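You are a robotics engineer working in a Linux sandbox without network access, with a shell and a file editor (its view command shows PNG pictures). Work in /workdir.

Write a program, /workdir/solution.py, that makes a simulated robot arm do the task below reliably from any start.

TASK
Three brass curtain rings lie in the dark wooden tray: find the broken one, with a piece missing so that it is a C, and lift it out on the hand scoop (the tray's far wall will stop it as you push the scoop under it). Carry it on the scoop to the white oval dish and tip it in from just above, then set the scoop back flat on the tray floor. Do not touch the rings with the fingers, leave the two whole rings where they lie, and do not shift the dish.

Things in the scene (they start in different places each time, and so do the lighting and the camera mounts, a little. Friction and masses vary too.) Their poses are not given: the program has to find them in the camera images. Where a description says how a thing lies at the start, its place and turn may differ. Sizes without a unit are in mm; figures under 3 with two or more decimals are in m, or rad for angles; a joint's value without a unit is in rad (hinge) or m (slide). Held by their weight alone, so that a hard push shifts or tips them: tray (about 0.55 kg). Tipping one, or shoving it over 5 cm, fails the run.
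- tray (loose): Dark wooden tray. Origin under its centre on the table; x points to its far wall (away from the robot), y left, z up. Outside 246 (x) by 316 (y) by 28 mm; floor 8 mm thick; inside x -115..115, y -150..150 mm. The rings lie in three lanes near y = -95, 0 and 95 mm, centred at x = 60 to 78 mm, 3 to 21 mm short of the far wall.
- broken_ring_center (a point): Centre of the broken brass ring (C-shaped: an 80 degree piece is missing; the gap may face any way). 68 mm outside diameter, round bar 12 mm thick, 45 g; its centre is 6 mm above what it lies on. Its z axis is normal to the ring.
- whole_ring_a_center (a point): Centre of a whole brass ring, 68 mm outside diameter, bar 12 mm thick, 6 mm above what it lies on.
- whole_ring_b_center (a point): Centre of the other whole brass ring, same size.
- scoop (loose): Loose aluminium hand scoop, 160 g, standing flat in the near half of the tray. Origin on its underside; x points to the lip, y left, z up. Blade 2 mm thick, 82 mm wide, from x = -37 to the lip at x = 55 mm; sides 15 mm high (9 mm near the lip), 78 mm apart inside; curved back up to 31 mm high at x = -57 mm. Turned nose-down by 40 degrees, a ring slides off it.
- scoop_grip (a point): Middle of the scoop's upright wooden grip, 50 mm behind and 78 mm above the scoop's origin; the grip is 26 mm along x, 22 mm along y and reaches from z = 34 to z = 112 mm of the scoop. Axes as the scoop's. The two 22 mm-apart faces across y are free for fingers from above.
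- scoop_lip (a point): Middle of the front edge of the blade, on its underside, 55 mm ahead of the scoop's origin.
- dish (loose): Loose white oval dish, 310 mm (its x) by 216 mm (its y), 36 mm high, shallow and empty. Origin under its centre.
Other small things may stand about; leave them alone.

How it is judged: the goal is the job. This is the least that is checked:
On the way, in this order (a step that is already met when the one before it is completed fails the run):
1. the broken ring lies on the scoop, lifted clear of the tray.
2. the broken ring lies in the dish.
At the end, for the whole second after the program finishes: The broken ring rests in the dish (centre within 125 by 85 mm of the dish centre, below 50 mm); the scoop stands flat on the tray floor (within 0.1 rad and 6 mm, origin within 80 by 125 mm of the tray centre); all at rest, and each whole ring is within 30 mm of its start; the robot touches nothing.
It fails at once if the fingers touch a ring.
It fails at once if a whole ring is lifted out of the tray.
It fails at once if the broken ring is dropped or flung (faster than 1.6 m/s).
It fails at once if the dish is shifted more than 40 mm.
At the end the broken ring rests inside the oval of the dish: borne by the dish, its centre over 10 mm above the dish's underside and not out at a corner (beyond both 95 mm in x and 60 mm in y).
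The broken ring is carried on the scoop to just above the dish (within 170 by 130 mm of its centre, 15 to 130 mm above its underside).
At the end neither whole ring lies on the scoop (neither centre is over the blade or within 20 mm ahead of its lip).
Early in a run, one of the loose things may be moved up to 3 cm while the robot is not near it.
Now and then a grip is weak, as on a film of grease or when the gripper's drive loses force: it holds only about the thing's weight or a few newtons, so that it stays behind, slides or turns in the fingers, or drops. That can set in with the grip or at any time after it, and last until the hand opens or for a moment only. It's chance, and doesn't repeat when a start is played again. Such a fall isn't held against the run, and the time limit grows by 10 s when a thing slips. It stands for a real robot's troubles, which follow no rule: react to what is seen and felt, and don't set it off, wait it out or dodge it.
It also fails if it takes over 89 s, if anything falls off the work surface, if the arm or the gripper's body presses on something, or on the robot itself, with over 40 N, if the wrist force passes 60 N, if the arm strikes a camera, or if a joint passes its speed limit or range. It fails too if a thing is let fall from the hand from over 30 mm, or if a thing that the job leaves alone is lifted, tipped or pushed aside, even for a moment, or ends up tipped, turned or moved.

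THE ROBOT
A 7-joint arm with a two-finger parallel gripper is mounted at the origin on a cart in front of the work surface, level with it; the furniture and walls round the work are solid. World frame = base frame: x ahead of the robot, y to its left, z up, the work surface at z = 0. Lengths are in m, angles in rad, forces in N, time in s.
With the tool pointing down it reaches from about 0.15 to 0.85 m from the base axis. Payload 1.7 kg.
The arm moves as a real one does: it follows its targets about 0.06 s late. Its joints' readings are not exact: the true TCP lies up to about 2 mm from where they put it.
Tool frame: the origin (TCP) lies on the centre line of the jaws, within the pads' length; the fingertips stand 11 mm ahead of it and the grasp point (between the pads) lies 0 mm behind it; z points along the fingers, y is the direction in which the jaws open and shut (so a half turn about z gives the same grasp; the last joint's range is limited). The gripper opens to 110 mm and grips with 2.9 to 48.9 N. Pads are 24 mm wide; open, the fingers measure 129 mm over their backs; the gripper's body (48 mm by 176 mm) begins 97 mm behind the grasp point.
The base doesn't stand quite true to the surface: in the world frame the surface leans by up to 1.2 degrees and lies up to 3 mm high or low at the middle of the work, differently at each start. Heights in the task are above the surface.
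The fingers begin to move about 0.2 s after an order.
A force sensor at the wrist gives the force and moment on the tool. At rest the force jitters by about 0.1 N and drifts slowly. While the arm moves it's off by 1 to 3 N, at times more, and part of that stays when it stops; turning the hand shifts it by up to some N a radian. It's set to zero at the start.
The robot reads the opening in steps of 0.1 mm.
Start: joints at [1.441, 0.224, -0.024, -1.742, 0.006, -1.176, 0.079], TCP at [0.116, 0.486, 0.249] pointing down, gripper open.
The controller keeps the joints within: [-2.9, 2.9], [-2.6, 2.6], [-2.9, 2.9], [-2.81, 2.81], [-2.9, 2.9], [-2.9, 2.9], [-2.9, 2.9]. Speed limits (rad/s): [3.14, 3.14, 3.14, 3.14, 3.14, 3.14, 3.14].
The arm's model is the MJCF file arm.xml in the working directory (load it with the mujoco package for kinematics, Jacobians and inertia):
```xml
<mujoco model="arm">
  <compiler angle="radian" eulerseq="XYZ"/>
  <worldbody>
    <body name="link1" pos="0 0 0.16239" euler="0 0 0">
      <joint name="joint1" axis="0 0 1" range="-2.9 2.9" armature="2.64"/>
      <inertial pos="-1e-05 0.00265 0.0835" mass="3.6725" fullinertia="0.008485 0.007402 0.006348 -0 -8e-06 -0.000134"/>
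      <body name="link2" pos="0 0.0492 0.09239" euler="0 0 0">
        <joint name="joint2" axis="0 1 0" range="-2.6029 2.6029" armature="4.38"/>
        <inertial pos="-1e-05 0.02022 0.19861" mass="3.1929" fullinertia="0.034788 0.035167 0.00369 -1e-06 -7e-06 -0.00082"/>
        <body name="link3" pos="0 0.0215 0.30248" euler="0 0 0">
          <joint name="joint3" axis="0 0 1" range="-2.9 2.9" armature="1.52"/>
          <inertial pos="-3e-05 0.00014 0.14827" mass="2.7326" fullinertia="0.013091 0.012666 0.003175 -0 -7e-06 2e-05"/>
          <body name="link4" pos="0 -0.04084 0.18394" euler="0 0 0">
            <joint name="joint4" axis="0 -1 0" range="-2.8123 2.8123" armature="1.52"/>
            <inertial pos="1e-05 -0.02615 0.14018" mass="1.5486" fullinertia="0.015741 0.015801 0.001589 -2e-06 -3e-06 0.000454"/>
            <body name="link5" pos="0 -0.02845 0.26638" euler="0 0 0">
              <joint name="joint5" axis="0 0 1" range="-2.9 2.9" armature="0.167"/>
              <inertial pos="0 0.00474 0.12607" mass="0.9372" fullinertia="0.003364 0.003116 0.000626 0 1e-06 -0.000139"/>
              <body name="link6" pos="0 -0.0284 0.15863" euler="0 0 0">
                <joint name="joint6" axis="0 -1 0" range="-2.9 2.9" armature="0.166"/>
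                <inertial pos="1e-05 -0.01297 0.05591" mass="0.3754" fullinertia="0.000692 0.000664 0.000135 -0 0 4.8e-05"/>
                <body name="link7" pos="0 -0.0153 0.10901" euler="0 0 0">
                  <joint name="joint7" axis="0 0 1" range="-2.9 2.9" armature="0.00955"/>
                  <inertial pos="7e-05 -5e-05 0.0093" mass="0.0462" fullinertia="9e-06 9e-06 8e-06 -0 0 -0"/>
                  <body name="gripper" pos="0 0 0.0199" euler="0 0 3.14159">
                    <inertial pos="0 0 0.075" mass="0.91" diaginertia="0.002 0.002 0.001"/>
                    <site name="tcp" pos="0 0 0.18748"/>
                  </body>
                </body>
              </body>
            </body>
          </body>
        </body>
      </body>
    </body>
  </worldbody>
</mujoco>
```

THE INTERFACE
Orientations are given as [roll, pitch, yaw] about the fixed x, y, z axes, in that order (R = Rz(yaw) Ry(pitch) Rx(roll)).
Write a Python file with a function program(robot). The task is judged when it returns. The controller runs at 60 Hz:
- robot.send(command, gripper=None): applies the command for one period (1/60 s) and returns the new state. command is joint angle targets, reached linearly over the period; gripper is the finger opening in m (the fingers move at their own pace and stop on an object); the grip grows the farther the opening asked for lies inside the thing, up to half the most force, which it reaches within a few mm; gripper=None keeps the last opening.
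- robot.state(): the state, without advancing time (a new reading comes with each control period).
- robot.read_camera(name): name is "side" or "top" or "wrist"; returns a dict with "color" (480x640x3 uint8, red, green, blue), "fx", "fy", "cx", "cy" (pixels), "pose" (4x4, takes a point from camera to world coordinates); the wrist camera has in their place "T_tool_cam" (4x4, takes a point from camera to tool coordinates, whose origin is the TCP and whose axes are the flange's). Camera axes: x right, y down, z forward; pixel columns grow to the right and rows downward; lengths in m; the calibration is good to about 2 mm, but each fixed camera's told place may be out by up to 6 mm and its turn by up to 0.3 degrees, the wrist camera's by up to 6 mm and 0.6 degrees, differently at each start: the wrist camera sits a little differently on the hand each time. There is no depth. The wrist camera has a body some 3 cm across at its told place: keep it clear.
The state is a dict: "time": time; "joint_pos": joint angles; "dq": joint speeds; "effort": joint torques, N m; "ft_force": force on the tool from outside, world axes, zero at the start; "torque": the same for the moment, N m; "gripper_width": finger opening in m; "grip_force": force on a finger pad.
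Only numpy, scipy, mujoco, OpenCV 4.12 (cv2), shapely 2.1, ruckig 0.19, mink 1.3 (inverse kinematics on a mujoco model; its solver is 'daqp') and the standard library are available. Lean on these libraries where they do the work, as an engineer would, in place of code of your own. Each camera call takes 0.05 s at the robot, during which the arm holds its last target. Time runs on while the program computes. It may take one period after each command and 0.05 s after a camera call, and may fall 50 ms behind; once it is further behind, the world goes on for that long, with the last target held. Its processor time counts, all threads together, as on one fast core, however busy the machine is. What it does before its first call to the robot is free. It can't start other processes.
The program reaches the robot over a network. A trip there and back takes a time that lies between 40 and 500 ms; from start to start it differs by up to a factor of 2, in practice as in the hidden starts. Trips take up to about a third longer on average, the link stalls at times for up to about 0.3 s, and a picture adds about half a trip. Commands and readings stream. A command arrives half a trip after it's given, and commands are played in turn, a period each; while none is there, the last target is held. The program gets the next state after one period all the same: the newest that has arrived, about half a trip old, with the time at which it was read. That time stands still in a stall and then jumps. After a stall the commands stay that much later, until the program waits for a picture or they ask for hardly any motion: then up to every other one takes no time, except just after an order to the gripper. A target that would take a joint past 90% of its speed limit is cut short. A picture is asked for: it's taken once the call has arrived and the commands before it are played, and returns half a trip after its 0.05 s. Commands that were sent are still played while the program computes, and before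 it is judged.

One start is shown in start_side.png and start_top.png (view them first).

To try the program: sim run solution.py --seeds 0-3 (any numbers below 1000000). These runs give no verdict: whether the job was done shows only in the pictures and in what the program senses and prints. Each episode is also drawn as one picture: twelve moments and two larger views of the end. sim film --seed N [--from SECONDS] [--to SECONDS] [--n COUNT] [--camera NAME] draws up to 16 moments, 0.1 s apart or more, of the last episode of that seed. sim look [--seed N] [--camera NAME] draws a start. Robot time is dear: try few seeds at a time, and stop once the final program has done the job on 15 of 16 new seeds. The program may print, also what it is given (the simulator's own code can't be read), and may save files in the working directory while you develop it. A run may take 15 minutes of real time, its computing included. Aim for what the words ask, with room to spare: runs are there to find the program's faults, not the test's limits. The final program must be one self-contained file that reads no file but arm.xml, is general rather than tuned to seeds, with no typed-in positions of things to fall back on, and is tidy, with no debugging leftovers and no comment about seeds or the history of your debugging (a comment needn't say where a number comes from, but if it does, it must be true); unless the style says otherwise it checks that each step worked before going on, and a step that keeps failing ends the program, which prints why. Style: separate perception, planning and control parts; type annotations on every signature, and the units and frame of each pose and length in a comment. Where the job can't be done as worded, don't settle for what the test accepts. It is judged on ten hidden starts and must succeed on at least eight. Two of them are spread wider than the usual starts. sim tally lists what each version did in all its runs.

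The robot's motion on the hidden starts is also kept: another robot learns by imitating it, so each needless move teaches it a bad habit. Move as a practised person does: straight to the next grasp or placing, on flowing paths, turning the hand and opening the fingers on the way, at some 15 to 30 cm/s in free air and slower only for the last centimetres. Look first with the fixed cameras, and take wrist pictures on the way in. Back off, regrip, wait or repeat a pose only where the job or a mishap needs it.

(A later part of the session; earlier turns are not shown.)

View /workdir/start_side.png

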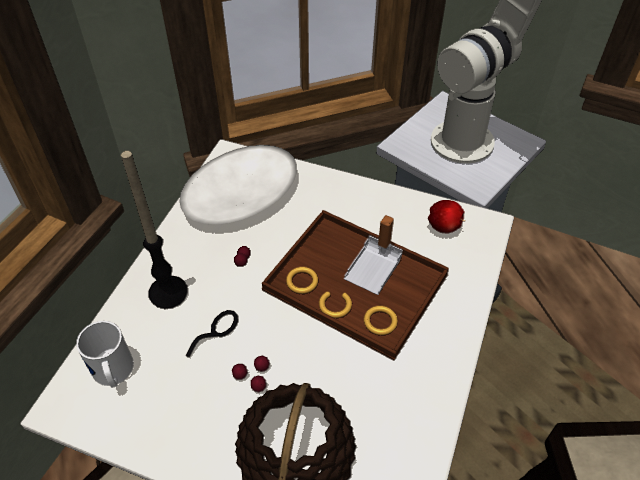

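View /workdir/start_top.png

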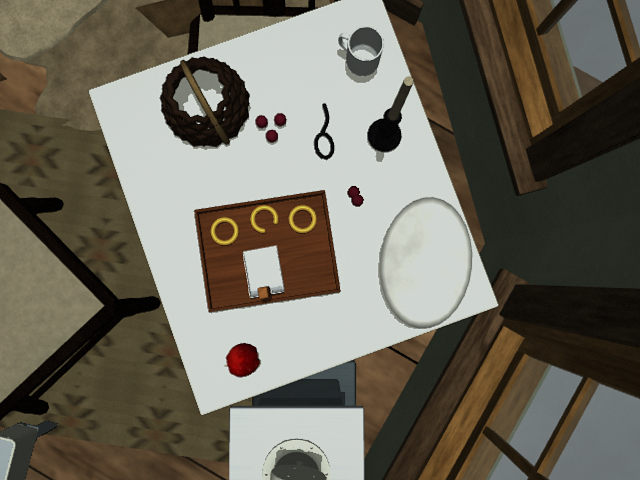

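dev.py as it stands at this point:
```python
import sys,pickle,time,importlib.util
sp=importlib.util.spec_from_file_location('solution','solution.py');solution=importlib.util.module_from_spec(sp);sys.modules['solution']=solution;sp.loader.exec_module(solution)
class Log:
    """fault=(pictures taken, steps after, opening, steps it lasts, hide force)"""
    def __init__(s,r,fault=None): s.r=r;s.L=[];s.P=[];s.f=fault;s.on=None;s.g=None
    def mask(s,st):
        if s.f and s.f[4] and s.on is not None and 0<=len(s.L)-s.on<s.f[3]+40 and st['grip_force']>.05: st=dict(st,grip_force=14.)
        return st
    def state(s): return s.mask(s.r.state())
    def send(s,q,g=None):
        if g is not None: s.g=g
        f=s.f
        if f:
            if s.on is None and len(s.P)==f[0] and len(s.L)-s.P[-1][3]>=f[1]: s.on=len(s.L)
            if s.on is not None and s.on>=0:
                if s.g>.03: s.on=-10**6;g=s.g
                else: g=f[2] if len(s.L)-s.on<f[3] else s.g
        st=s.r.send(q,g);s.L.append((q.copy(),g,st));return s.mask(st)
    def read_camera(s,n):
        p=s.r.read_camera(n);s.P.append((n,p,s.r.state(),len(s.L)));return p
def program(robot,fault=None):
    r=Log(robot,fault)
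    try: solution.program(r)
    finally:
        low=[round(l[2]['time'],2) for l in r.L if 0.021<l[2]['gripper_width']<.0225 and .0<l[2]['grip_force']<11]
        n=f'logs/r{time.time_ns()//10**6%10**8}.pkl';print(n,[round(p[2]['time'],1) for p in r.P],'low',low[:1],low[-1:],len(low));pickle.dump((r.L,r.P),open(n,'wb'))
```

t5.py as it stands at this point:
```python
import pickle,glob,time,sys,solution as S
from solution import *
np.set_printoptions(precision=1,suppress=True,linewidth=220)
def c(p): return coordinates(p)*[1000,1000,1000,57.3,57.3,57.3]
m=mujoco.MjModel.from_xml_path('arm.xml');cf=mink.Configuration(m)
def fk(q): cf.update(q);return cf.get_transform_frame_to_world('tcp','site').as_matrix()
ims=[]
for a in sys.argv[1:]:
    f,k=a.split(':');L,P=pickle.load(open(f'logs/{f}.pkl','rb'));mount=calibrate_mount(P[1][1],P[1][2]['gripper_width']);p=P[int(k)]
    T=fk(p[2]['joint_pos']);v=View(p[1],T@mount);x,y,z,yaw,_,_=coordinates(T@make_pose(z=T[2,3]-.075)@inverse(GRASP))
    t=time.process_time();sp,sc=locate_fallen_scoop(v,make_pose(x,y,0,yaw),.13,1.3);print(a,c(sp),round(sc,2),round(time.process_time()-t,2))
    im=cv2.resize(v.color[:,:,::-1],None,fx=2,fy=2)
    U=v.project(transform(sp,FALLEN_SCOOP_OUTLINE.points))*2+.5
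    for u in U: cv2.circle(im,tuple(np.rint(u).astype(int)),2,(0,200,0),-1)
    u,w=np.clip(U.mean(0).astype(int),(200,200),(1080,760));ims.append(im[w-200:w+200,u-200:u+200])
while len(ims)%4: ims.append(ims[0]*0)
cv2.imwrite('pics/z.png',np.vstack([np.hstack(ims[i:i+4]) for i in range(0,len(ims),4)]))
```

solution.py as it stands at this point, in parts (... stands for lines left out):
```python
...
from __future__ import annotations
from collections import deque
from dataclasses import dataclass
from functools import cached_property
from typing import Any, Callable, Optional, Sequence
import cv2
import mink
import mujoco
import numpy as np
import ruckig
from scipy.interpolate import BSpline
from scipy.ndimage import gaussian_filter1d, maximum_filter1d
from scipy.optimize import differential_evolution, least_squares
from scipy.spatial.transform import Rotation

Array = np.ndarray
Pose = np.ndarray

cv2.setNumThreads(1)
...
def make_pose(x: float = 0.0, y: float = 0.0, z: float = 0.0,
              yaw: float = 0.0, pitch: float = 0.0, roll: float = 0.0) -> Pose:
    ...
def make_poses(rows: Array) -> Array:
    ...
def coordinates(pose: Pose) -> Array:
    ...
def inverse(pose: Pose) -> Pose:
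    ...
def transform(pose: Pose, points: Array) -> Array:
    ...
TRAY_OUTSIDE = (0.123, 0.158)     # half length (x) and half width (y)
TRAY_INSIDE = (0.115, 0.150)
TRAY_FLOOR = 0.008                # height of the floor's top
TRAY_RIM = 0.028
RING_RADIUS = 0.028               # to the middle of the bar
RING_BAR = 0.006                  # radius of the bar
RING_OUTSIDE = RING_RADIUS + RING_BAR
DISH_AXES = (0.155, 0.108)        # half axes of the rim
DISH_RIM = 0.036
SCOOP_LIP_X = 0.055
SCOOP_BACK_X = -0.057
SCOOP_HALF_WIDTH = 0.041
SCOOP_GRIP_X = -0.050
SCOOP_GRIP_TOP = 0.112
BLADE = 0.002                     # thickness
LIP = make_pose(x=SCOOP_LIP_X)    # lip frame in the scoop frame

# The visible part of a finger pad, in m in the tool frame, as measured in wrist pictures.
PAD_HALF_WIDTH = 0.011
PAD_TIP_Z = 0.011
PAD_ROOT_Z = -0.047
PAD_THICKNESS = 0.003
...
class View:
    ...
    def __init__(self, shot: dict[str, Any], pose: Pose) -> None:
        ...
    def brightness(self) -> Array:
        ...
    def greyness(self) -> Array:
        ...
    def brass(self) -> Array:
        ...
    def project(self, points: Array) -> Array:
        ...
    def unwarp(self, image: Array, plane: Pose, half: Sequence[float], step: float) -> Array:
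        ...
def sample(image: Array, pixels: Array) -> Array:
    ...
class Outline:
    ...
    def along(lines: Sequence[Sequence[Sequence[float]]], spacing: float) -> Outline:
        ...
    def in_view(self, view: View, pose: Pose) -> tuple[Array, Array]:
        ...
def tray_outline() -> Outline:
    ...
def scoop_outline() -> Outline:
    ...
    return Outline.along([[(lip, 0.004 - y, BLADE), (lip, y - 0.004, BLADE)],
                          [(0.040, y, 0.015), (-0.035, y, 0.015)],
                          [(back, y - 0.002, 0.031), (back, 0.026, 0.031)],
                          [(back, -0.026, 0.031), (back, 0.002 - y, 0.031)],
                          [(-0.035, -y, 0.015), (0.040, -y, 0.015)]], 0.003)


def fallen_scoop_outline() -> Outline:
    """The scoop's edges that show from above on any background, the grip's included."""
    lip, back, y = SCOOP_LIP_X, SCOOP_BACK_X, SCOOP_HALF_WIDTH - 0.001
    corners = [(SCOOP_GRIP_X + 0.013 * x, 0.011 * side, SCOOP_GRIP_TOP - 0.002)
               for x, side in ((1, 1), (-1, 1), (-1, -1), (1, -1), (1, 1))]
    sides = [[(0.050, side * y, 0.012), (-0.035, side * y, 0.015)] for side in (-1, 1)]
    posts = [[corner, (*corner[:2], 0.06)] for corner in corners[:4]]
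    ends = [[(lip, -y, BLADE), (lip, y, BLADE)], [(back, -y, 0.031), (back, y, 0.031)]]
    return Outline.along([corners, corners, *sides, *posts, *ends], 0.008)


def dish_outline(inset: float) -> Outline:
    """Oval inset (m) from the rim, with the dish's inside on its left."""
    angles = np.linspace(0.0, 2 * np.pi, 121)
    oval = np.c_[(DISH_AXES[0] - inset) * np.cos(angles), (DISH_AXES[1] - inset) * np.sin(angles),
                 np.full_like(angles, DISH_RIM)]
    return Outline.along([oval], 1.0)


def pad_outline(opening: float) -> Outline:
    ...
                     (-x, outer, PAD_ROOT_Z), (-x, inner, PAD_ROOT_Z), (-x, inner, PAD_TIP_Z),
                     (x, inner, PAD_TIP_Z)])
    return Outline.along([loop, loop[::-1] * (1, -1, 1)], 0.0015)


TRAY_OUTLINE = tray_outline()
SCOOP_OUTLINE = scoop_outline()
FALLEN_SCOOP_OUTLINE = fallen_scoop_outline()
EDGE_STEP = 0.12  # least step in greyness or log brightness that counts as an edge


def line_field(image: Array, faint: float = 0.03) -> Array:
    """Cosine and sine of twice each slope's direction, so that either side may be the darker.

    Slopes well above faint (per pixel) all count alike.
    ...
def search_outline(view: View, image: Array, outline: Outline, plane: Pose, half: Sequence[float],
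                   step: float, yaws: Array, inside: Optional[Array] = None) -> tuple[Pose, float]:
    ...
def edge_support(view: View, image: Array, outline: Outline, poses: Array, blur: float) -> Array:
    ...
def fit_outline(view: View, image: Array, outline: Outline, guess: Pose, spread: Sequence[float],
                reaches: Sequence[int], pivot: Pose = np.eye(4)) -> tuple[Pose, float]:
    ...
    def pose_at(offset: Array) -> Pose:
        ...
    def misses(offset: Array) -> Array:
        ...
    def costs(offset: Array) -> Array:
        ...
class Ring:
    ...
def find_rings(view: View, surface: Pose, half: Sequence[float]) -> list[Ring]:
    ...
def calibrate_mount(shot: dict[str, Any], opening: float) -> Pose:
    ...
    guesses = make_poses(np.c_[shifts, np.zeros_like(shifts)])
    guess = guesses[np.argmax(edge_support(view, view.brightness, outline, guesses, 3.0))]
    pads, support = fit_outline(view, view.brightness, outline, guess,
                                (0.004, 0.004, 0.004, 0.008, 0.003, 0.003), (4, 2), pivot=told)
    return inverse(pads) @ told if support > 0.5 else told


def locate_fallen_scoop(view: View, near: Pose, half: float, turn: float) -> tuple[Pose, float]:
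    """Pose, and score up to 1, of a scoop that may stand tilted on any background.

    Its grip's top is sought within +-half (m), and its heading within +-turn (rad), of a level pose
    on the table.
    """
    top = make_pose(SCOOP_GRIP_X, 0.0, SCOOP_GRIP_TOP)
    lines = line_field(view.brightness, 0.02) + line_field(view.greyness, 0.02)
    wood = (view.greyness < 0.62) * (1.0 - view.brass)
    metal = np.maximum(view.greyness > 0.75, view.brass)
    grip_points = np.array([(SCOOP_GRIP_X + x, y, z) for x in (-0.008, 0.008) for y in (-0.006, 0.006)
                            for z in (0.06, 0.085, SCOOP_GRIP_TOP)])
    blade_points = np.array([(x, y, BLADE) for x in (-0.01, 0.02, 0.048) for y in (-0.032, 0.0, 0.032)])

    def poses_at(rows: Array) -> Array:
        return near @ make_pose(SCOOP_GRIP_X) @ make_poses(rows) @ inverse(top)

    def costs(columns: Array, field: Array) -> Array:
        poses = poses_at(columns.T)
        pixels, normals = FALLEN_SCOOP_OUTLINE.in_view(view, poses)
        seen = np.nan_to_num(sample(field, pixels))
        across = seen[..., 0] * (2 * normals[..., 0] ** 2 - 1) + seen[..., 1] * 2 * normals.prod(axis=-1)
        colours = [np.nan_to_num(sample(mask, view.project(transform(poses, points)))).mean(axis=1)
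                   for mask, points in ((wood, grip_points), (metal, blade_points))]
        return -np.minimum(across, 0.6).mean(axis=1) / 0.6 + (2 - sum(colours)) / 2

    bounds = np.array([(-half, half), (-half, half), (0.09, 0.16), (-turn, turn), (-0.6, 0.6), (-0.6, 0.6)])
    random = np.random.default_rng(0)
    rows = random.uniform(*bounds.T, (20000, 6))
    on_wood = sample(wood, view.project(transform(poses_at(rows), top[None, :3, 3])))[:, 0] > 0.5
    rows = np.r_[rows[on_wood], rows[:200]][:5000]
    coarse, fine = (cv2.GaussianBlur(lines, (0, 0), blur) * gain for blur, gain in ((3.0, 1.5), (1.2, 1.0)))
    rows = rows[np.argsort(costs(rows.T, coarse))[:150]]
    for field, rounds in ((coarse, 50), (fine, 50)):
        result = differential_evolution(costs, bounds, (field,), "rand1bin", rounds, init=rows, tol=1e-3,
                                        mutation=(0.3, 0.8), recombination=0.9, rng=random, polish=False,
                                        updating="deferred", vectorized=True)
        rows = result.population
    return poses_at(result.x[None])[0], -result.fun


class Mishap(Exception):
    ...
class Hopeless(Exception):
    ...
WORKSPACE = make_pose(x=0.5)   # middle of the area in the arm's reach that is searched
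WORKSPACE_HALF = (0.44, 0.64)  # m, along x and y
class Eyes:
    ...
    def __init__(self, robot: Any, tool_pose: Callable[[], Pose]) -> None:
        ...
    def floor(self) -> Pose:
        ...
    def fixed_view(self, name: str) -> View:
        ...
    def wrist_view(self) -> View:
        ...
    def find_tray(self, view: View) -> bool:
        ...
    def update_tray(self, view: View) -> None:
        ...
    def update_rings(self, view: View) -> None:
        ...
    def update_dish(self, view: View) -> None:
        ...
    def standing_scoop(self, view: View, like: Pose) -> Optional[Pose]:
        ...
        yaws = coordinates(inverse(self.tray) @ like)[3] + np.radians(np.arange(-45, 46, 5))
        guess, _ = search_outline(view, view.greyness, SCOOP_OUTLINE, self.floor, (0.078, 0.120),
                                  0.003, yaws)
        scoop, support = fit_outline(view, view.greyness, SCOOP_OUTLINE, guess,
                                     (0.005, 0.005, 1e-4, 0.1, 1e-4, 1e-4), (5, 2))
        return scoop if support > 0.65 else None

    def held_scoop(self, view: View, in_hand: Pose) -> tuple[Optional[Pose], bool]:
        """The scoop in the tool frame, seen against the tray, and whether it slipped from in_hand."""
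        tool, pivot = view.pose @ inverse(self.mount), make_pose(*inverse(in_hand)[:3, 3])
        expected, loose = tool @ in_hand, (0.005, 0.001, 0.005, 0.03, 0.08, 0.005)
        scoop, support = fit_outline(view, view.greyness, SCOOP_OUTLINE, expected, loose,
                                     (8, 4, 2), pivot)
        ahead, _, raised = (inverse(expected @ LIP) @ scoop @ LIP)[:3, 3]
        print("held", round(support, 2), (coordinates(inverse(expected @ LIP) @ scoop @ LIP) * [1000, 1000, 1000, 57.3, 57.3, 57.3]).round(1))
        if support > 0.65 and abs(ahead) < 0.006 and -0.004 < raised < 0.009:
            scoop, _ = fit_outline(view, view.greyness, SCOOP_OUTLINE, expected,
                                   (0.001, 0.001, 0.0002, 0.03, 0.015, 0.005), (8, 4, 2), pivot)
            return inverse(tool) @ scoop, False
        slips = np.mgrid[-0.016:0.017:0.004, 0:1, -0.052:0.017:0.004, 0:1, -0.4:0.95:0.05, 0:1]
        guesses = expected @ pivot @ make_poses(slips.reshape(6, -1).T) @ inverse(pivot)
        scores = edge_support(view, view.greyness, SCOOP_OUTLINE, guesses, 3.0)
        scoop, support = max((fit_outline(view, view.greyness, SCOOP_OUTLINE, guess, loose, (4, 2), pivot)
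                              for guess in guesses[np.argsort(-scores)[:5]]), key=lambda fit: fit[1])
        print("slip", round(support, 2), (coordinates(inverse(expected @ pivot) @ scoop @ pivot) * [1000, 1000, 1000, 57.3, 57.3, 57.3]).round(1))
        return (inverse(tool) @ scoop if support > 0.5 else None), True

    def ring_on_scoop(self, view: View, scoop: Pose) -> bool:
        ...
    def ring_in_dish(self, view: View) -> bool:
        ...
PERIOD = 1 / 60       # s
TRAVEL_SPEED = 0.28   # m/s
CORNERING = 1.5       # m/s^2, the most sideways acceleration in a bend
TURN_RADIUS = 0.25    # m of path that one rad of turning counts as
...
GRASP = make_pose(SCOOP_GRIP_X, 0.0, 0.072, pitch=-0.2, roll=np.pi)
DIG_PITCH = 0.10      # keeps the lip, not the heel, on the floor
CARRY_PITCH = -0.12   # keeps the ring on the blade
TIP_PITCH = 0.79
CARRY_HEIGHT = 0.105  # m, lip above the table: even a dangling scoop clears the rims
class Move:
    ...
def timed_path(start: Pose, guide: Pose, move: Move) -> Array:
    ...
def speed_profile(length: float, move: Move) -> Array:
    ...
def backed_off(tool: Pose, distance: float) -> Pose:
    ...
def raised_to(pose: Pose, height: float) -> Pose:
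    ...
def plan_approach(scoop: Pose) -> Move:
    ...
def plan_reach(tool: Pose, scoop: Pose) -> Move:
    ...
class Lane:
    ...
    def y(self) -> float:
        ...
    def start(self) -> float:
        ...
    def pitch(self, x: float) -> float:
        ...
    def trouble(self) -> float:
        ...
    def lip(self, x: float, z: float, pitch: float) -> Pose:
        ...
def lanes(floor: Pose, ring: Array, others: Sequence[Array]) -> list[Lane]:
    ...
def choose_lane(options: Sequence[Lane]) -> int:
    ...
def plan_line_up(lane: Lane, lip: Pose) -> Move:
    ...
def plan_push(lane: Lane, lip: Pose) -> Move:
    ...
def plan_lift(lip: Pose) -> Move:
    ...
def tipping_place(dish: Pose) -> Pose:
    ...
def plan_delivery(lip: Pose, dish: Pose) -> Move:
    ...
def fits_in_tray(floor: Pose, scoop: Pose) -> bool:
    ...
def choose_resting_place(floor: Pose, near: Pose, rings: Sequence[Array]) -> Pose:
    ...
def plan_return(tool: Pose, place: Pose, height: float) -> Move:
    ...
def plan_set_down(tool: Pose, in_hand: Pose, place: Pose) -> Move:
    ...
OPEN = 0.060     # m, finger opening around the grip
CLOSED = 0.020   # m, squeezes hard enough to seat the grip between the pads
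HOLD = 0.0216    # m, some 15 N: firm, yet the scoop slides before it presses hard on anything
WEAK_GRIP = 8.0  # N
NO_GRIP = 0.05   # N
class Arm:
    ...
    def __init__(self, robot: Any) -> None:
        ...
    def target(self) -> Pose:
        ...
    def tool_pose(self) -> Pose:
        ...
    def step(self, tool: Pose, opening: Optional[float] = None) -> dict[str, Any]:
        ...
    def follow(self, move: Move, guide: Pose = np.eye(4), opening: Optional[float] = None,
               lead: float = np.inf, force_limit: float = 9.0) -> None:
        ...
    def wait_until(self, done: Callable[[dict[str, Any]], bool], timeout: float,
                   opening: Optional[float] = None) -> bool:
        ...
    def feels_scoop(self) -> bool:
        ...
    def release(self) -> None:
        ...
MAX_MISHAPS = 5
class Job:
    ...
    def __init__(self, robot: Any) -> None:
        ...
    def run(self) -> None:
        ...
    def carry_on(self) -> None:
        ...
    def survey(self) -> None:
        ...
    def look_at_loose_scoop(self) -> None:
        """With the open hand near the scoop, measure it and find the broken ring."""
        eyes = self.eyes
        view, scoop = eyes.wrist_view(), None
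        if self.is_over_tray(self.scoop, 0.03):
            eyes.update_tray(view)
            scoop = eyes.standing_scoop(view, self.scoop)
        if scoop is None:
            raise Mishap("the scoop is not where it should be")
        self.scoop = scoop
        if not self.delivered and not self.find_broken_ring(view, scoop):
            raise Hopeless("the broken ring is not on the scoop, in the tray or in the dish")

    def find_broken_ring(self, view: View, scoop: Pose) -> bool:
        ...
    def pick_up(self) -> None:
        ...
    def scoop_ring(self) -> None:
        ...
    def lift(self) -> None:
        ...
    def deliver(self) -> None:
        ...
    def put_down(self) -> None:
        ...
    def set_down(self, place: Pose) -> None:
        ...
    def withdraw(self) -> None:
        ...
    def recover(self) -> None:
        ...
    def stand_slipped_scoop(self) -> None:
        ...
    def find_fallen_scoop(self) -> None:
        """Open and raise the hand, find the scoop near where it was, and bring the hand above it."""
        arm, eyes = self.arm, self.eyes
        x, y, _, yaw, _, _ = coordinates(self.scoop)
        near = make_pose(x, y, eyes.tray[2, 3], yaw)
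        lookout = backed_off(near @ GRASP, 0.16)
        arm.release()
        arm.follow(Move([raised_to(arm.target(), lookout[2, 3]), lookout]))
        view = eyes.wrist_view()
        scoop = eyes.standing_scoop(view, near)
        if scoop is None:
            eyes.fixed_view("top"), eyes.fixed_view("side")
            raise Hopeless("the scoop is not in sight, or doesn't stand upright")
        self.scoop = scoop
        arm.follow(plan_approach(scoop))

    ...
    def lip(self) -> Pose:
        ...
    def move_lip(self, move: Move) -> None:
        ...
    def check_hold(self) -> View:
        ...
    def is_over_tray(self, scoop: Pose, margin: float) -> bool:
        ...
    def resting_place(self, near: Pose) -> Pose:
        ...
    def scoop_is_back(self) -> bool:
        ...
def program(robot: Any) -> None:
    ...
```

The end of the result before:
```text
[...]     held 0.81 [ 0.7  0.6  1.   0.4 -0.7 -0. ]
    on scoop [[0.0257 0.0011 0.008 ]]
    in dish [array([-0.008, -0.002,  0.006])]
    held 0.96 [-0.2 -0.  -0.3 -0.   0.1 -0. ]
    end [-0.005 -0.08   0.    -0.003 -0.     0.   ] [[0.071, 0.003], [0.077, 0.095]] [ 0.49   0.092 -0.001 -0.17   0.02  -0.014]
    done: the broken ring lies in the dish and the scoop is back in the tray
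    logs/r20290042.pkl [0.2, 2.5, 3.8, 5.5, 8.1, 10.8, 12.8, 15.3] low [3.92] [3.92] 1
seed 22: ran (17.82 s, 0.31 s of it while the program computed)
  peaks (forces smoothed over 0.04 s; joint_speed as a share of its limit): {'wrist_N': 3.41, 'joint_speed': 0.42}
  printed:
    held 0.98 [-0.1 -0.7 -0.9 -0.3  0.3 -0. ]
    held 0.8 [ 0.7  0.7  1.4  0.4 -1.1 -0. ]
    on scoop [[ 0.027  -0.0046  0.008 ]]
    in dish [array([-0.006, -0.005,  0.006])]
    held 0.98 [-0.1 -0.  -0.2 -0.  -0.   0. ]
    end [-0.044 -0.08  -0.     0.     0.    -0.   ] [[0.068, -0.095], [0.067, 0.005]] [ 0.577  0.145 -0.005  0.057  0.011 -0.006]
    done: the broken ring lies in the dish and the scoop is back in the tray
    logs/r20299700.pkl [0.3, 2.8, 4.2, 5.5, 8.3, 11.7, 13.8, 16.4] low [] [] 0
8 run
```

```bash
cd /workdir; python - <<'E'
s=open('part1.py').read()
s=s[:s.index("def locate_fallen_scoop")]+'''def find_grip_blobs(view: View, tray: Pose) -> list[Array]:
    """Outlines (pixels) of patches of wood, about the size of the scoop's grip, outside the tray."""
    wood = cv2.inRange(cv2.cvtColor(view.color, cv2.COLOR_RGB2HSV), (8, 80, 30), (17, 255, 255))
    corners = np.mgrid[-1:2:2, -1:2:2, 0:2].reshape(3, -1).T * (*np.add(TRAY_OUTSIDE, 0.003), TRAY_RIM)
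    pixels = np.rint(view.project(transform(tray, corners))).astype(np.int32)
    cv2.fillConvexPoly(wood, cv2.convexHull(pixels), 0)
    wood = cv2.morphologyEx(wood, cv2.MORPH_OPEN, np.ones((5, 5), np.uint8))
    contours, _ = cv2.findContours(wood, cv2.RETR_EXTERNAL, cv2.CHAIN_APPROX_SIMPLE)
    return [contour[:, 0].astype(float) for contour in contours if 300 < cv2.contourArea(contour) < 6000]


def locate_by_grip(view: View, blob: Array, level: Pose) -> tuple[Pose, float]:
    """Pose, and score up to 1, of a scoop whose grip makes a blob (outline in pixels).

    It may be tilted, and headed up to a right angle off level, a pose on the table.
    """
    middle = np.array([SCOOP_GRIP_X, 0.0, (SCOOP_GRIP_FOOT + SCOOP_GRIP_TOP) / 2])
    grip = middle + np.mgrid[-1:2:2, -1:2:2, -1:2:2].reshape(3, -1).T * (
        0.012, 0.010, (SCOOP_GRIP_TOP - SCOOP_GRIP_FOOT) / 2)
    sole = np.array([(x, side * SCOOP_HALF_WIDTH, 0.0) for x in (-0.037, SCOOP_LIP_X) for side in (-1, 1)])
    angles = np.linspace(0.0, 2 * np.pi, 12, endpoint=False)
    directions = np.array([np.cos(angles), np.sin(angles)])
    extents = (blob @ directions).max(axis=0)
    camera = inverse(level) @ view.pose
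    ray = camera[:3, :3] @ np.linalg.solve(view.intrinsics, np.r_[directions @ extents / 6, 1.0])
    lines = cv2.GaussianBlur(line_field(view.brightness, 0.015), (0, 0), 1.5)

    def best_of(rows: Array) -> tuple[Array, Pose, float]:
        """The best of rows of (height of the grip's middle in m, yaw, pitch, roll in rad)."""
        points = camera[:3, 3] + np.outer((rows[:, 0] - camera[2, 3]) / ray[2], ray)
        poses = make_poses(np.c_[points, rows[:, 1:]]) @ make_pose(*-middle)
        lowest = transform(poses, sole)[..., 2].min(axis=1)
        poses = level @ poses
        errors = (view.project(transform(poses, grip)) @ directions).max(axis=1) - extents
        errors -= errors @ directions.T @ directions / 6
        misfit = 0.04 * np.sqrt(np.mean(errors ** 2, axis=1)) + 30 * np.maximum(np.abs(lowest - 0.01) - 0.014, 0.0)
        likely = np.argsort(misfit)[:4000]
        pixels, normals = SCOOP_OUTLINE.in_view(view, poses[likely])
        doubled = np.stack([2 * normals[..., 0] ** 2 - 1, 2 * normals.prod(axis=-1)], axis=-1)
        scores = np.sum(np.nan_to_num(sample(lines, pixels)) * doubled, axis=-1).mean(axis=1) - misfit[likely]
        best = likely[np.argmax(scores)]
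        return rows[best], poses[best], scores.max()

    coarse, _, _ = best_of(np.mgrid[0.06:0.115:0.01, -1.6:1.61:0.1, -0.6:0.61:0.08, -0.6:0.61:0.08].reshape(4, -1).T)
    _, pose, score = best_of(coarse + np.mgrid[-4:5, -4:5, -4:5, -4:5].reshape(4, -1).T * (0.003, 0.025, 0.02, 0.02))
    return pose, score
'''
a=s.index("def fallen_scoop_outline");b=s.index("def dish_outline(")
s=s[:a]+s[b:]
s=s.replace("FALLEN_SCOOP_OUTLINE = fallen_scoop_outline()\n","").replace("differential_evolution, ","").replace("SCOOP_GRIP_TOP = 0.112","SCOOP_GRIP_FOOT = 0.034\nSCOOP_GRIP_TOP = 0.112")
open('part1.py','w').write(s)
s=open('part2.py').read()
s=s.replace('''    def held_scoop(self''','''    def fallen_scoop(self, view: View, near: Pose) -> Optional[Pose]:
        """The pose of a scoop that stands, maybe tilted, on the table, a rim or the dish."""
        x, y, _, yaw, _, _ = coordinates(inverse(self.tray) @ near)
        level = self.tray @ make_pose(x, y, yaw=yaw)
        grip = view.project(transform(level @ GRASP, np.zeros(3)))
        blobs = sorted(find_grip_blobs(view, self.tray), key=lambda blob: np.linalg.norm(blob.mean(axis=0) - grip))
        found = [locate_by_grip(view, blob, level) for blob in blobs[:2]]
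        print("fallen", [(coordinates(p).round(3), round(s, 2)) for p, s in found])
        scoop, score = max(found, key=lambda fit: fit[1], default=(None, 0.0))
        return scoop if score > 0.25 else None

    def held_scoop(self''')
open('part2.py','w').write(s)
s=open('part3.py').read()
s=s.replace('''        if scoop is None:
            raise Mishap("the scoop is not where''','''        if scoop is None:
            scoop = eyes.fallen_scoop(view, self.scoop)
        if scoop is None:
            raise Mishap("the scoop is not where''')
s=s.replace('''        if scoop is None:
            eyes.fixed_view("top"), eyes.fixed_view("side")
''','''        if scoop is None:
            scoop = eyes.fallen_scoop(view, near)
        if scoop is None:
''').replace("lookout = backed_off(near @ GRASP, 0.16)","lookout = backed_off(near @ make_pose(x=-0.05) @ GRASP, 0.16)")
open('part3.py','w').write(s)
E
cat part1.py part2.py part3.py > solution.py
cat > t5.py <<'E'
import pickle,glob,time,sys,solution as S
from solution import *
np.set_printoptions(precision=1,suppress=True,linewidth=220)
m=mujoco.MjModel.from_xml_path('arm.xml');cf=mink.Configuration(m)
def fk(q): cf.update(q);return cf.get_transform_frame_to_world('tcp','site').as_matrix()
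class Rb:
    def read_camera(s,n): return s.p[1]
    def state(s): return s.p[2]
ims=[]
for a in sys.argv[1:]:
    f,k=a.split(':');L,P=pickle.load(open(f'logs/{f}.pkl','rb'));r=Rb();e=Eyes(r,lambda:fk(r.p[2]['joint_pos']));r.p=P[0];e.find_tray(e.fixed_view('top'));r.p=P[1];e.update_tray(e.wrist_view())
    r.p=P[int(k)];v=e.wrist_view();T=e.tool_pose();near=T@make_pose(z=T[2,3]-.075)@inverse(GRASP)
    np.set_printoptions(precision=3);t=time.process_time();sp=e.fallen_scoop(v,near);print(a,round(time.process_time()-t,2))
    im=cv2.resize(v.color[:,:,::-1],None,fx=2,fy=2)
    for b in find_grip_blobs(v,e.tray): cv2.polylines(im,[(b*2).astype(np.int32)],True,(255,0,0))
    if sp is not None:
      U=v.project(transform(sp,np.r_[SCOOP_OUTLINE.points,[(-.05+x,y,z) for x in(-.013,.013) for y in(-.011,.011) for z in (.034,.112)]]))*2+.5
      for u in U: cv2.circle(im,tuple(np.rint(u).astype(int)),2,(0,200,0),-1)
      u,w=np.clip(U.mean(0).astype(int),(200,200),(1080,760));ims.append(im[w-200:w+200,u-200:u+200])
    else: ims.append(cv2.resize(im,(400,400)))
while len(ims)%4: ims.append(ims[0]*0)
cv2.imwrite('pics/z.png',np.vstack([np.hstack(ims[i:i+4]) for i in range(0,len(ims),4)]))
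E
mk(){ cat > f_$1.py <<E
import sys; sys.path.insert(0,'.')
import dev
def program(robot): dev.program(robot,$2)
E
}
mk a "(5,50,0.023,10**4,0)"; mk b "(5,105,0.023,10**4,0)"; mk c "(6,5,0.023,10**4,0)"; mk d "(6,45,0.023,10**4,0)"
for x in a:23 b:24 c:25 d:26; do sim run f_${x%:*}.py --seeds ${x#*:} | grep -v "1 run"; done
```

```text
seed 23: ran (24.06 s, 0.52 s of it while the program computed)
  peaks (forces smoothed over 0.04 s; joint_speed as a share of its limit): {'wrist_N': 12.27, 'joint_speed': 0.41}
  printed:
    mishap: the grip gave way 4.7667
    held 0.98 [ 1.5 -0.4 -1.8 -0.1 -0.3 -0. ]
    lip 0.011118814889545955 0.013088304203505933 0.005739086309672655 -0.01681976306052648
    mishap: the grip gave way 7.8583
    held 0.95 [  3.6  -5.4 -10.9  -2.7  -3.7  -0. ]
    slip 0.93 [ -3.6  -0.8 -20.2  -2.7  -5.9   0.7]
    lip 0.01984265704806859 0.07824966069544426 -0.001007489652365612 -0.04795261785993732
    held 0.98 [ 0.4 -0.1 -0.8 -0.1  0.2  0. ]
    held 0.8 [ 1.3 -0.1  1.8 -0.  -1.3 -0. ]
    on scoop [[ 0.0269 -0.0052  0.008 ]]
    in dish [array([-0.008, -0.002,  0.006])]
    held 0.98 [ 0.  -0.1  0.  -0.  -0.5 -0. ]
    end [-0.045 -0.08  -0.    -0.001  0.    -0.   ] [[0.067, -0.09], [0.063, -0.001]] [ 0.546  0.116 -0.002 -0.009  0.003 -0.011]
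    done: the broken ring lies in the dish and the scoop is back in the tray
    logs/r20427090.pkl [0.2, 2.9, 4.3, 5.1, 6.4, 8.3, 9.5, 11.4, 14.2, 17.8, 20.1, 22.6] low [4.4] [10.5] 14
seed 23 drawn, picture: /workdir/pics/film_37_23.png
seed 24: ran (15.91 s, 0.76 s of it while the program computed)
  peaks (forces smoothed over 0.04 s; joint_speed as a share of its limit): {'wrist_N': 3.15, 'joint_speed': 0.45}
  printed:
    held 0.95 [-0.5 -0.9 -1.2 -0.8  0.4  0.1]
    held 0.8 [ 1.6  0.9  2.6  0.7 -1.8 -0. ]
    on scoop [[ 0.0255 -0.0038  0.008 ]]
    mishap: the grip gave way 10.8833
    mishap: the grip gave way 11.5
    fallen [(array([ 0.545, -0.271,  0.008, -0.425,  0.073,  0.171]), np.float64(0.21)), (array([ 0.275, -0.309,  0.006, -2.127, -0.188, -0.135]), np.float64(-0.11))]
    stopped: the scoop is not in sight, or doesn't stand upright
    logs/r20458348.pkl [0.3, 3.2, 4.6, 5.8, 8.5, 11.4, 14.0] low [10.77] [10.77] 1
seed 24 drawn, picture: /workdir/pics/film_38_24.png
seed 25: ran (24.97 s, 1.37 s of it while the program computed)
  peaks (forces smoothed over 0.04 s; joint_speed as a share of its limit): {'wrist_N': 3.3, 'joint_speed': 0.85}
  printed:
    held 0.96 [ 0.1 -0.6 -0.7 -0.3  0.1 -0. ]
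    held 0.81 [ 0.8  0.6  1.4  0.3 -1.1 -0. ]
    on scoop [[ 0.0253 -0.0033  0.008 ]]
    in dish [array([-0.   , -0.   ,  0.006])]
    mishap: the grip gave way 12.6917
    mishap: the grip gave way 13.2417
    fallen [(array([ 0.424, -0.15 ,  0.013, -0.844, -0.215,  0.064]), np.float64(0.53)), (array([ 0.22 , -0.138,  0.058, -1.449,  0.115, -0.596]), np.float64(0.04))]
    fallen [(array([ 0.427, -0.15 ,  0.013, -0.893, -0.276,  0.023]), np.float64(0.56)), (array([ 0.226, -0.173,  0.043, -1.303,  0.318, -0.617]), np.float64(0.01))]
    held 0.93 [-1.7 -5.2  8.4 -3.4  4.2  0.1]
    end [-0.043 -0.078 -0.    -0.003  0.    -0.   ] [[0.066, -0.092], [0.06, -0.002]] [ 0.595  0.158 -0.004 -0.059  0.018 -0.006]
    done: the broken ring lies in the dish and the scoop is back in the tray
    logs/r20511794.pkl [0.2, 3.0, 4.4, 5.8, 8.6, 12.1, 15.2, 17.2, 21.0, 23.5] low [4.47] [4.47] 1
seed 25 drawn, picture: /workdir/pics/film_39_25.png
seed 26: ran (16.37 s, 0.82 s of it while the program computed)
  peaks (forces smoothed over 0.04 s; joint_speed as a share of its limit): {'wrist_N': 3.17, 'joint_speed': 0.41}
  printed:
    held 0.98 [ 0.3 -0.9 -0.1 -0.4  0.1 -0. ]
    held 0.81 [ 1.5  0.6  2.3  0.3 -1.2  0. ]
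    on scoop [[ 0.0255 -0.0042  0.008 ]]
    in dish [array([-0.004, -0.001,  0.006])]
    mishap: the grip gave way 12.5583
    fallen [(array([ 0.451, -0.123, -0.005, -0.671,  0.   , -0.009]), np.float64(0.24)), (array([ 0.252, -0.197,  0.04 , -1.869, -0.429, -0.044]), np.float64(0.0))]
    stopped: the scoop is not in sight, or doesn't stand upright
    logs/r20549232.pkl [0.2, 2.7, 4.0, 5.2, 7.8, 11.3, 14.4] low [4.15] [12.43] 2
seed 26 drawn, picture: /workdir/pics/film_40_26.png
```

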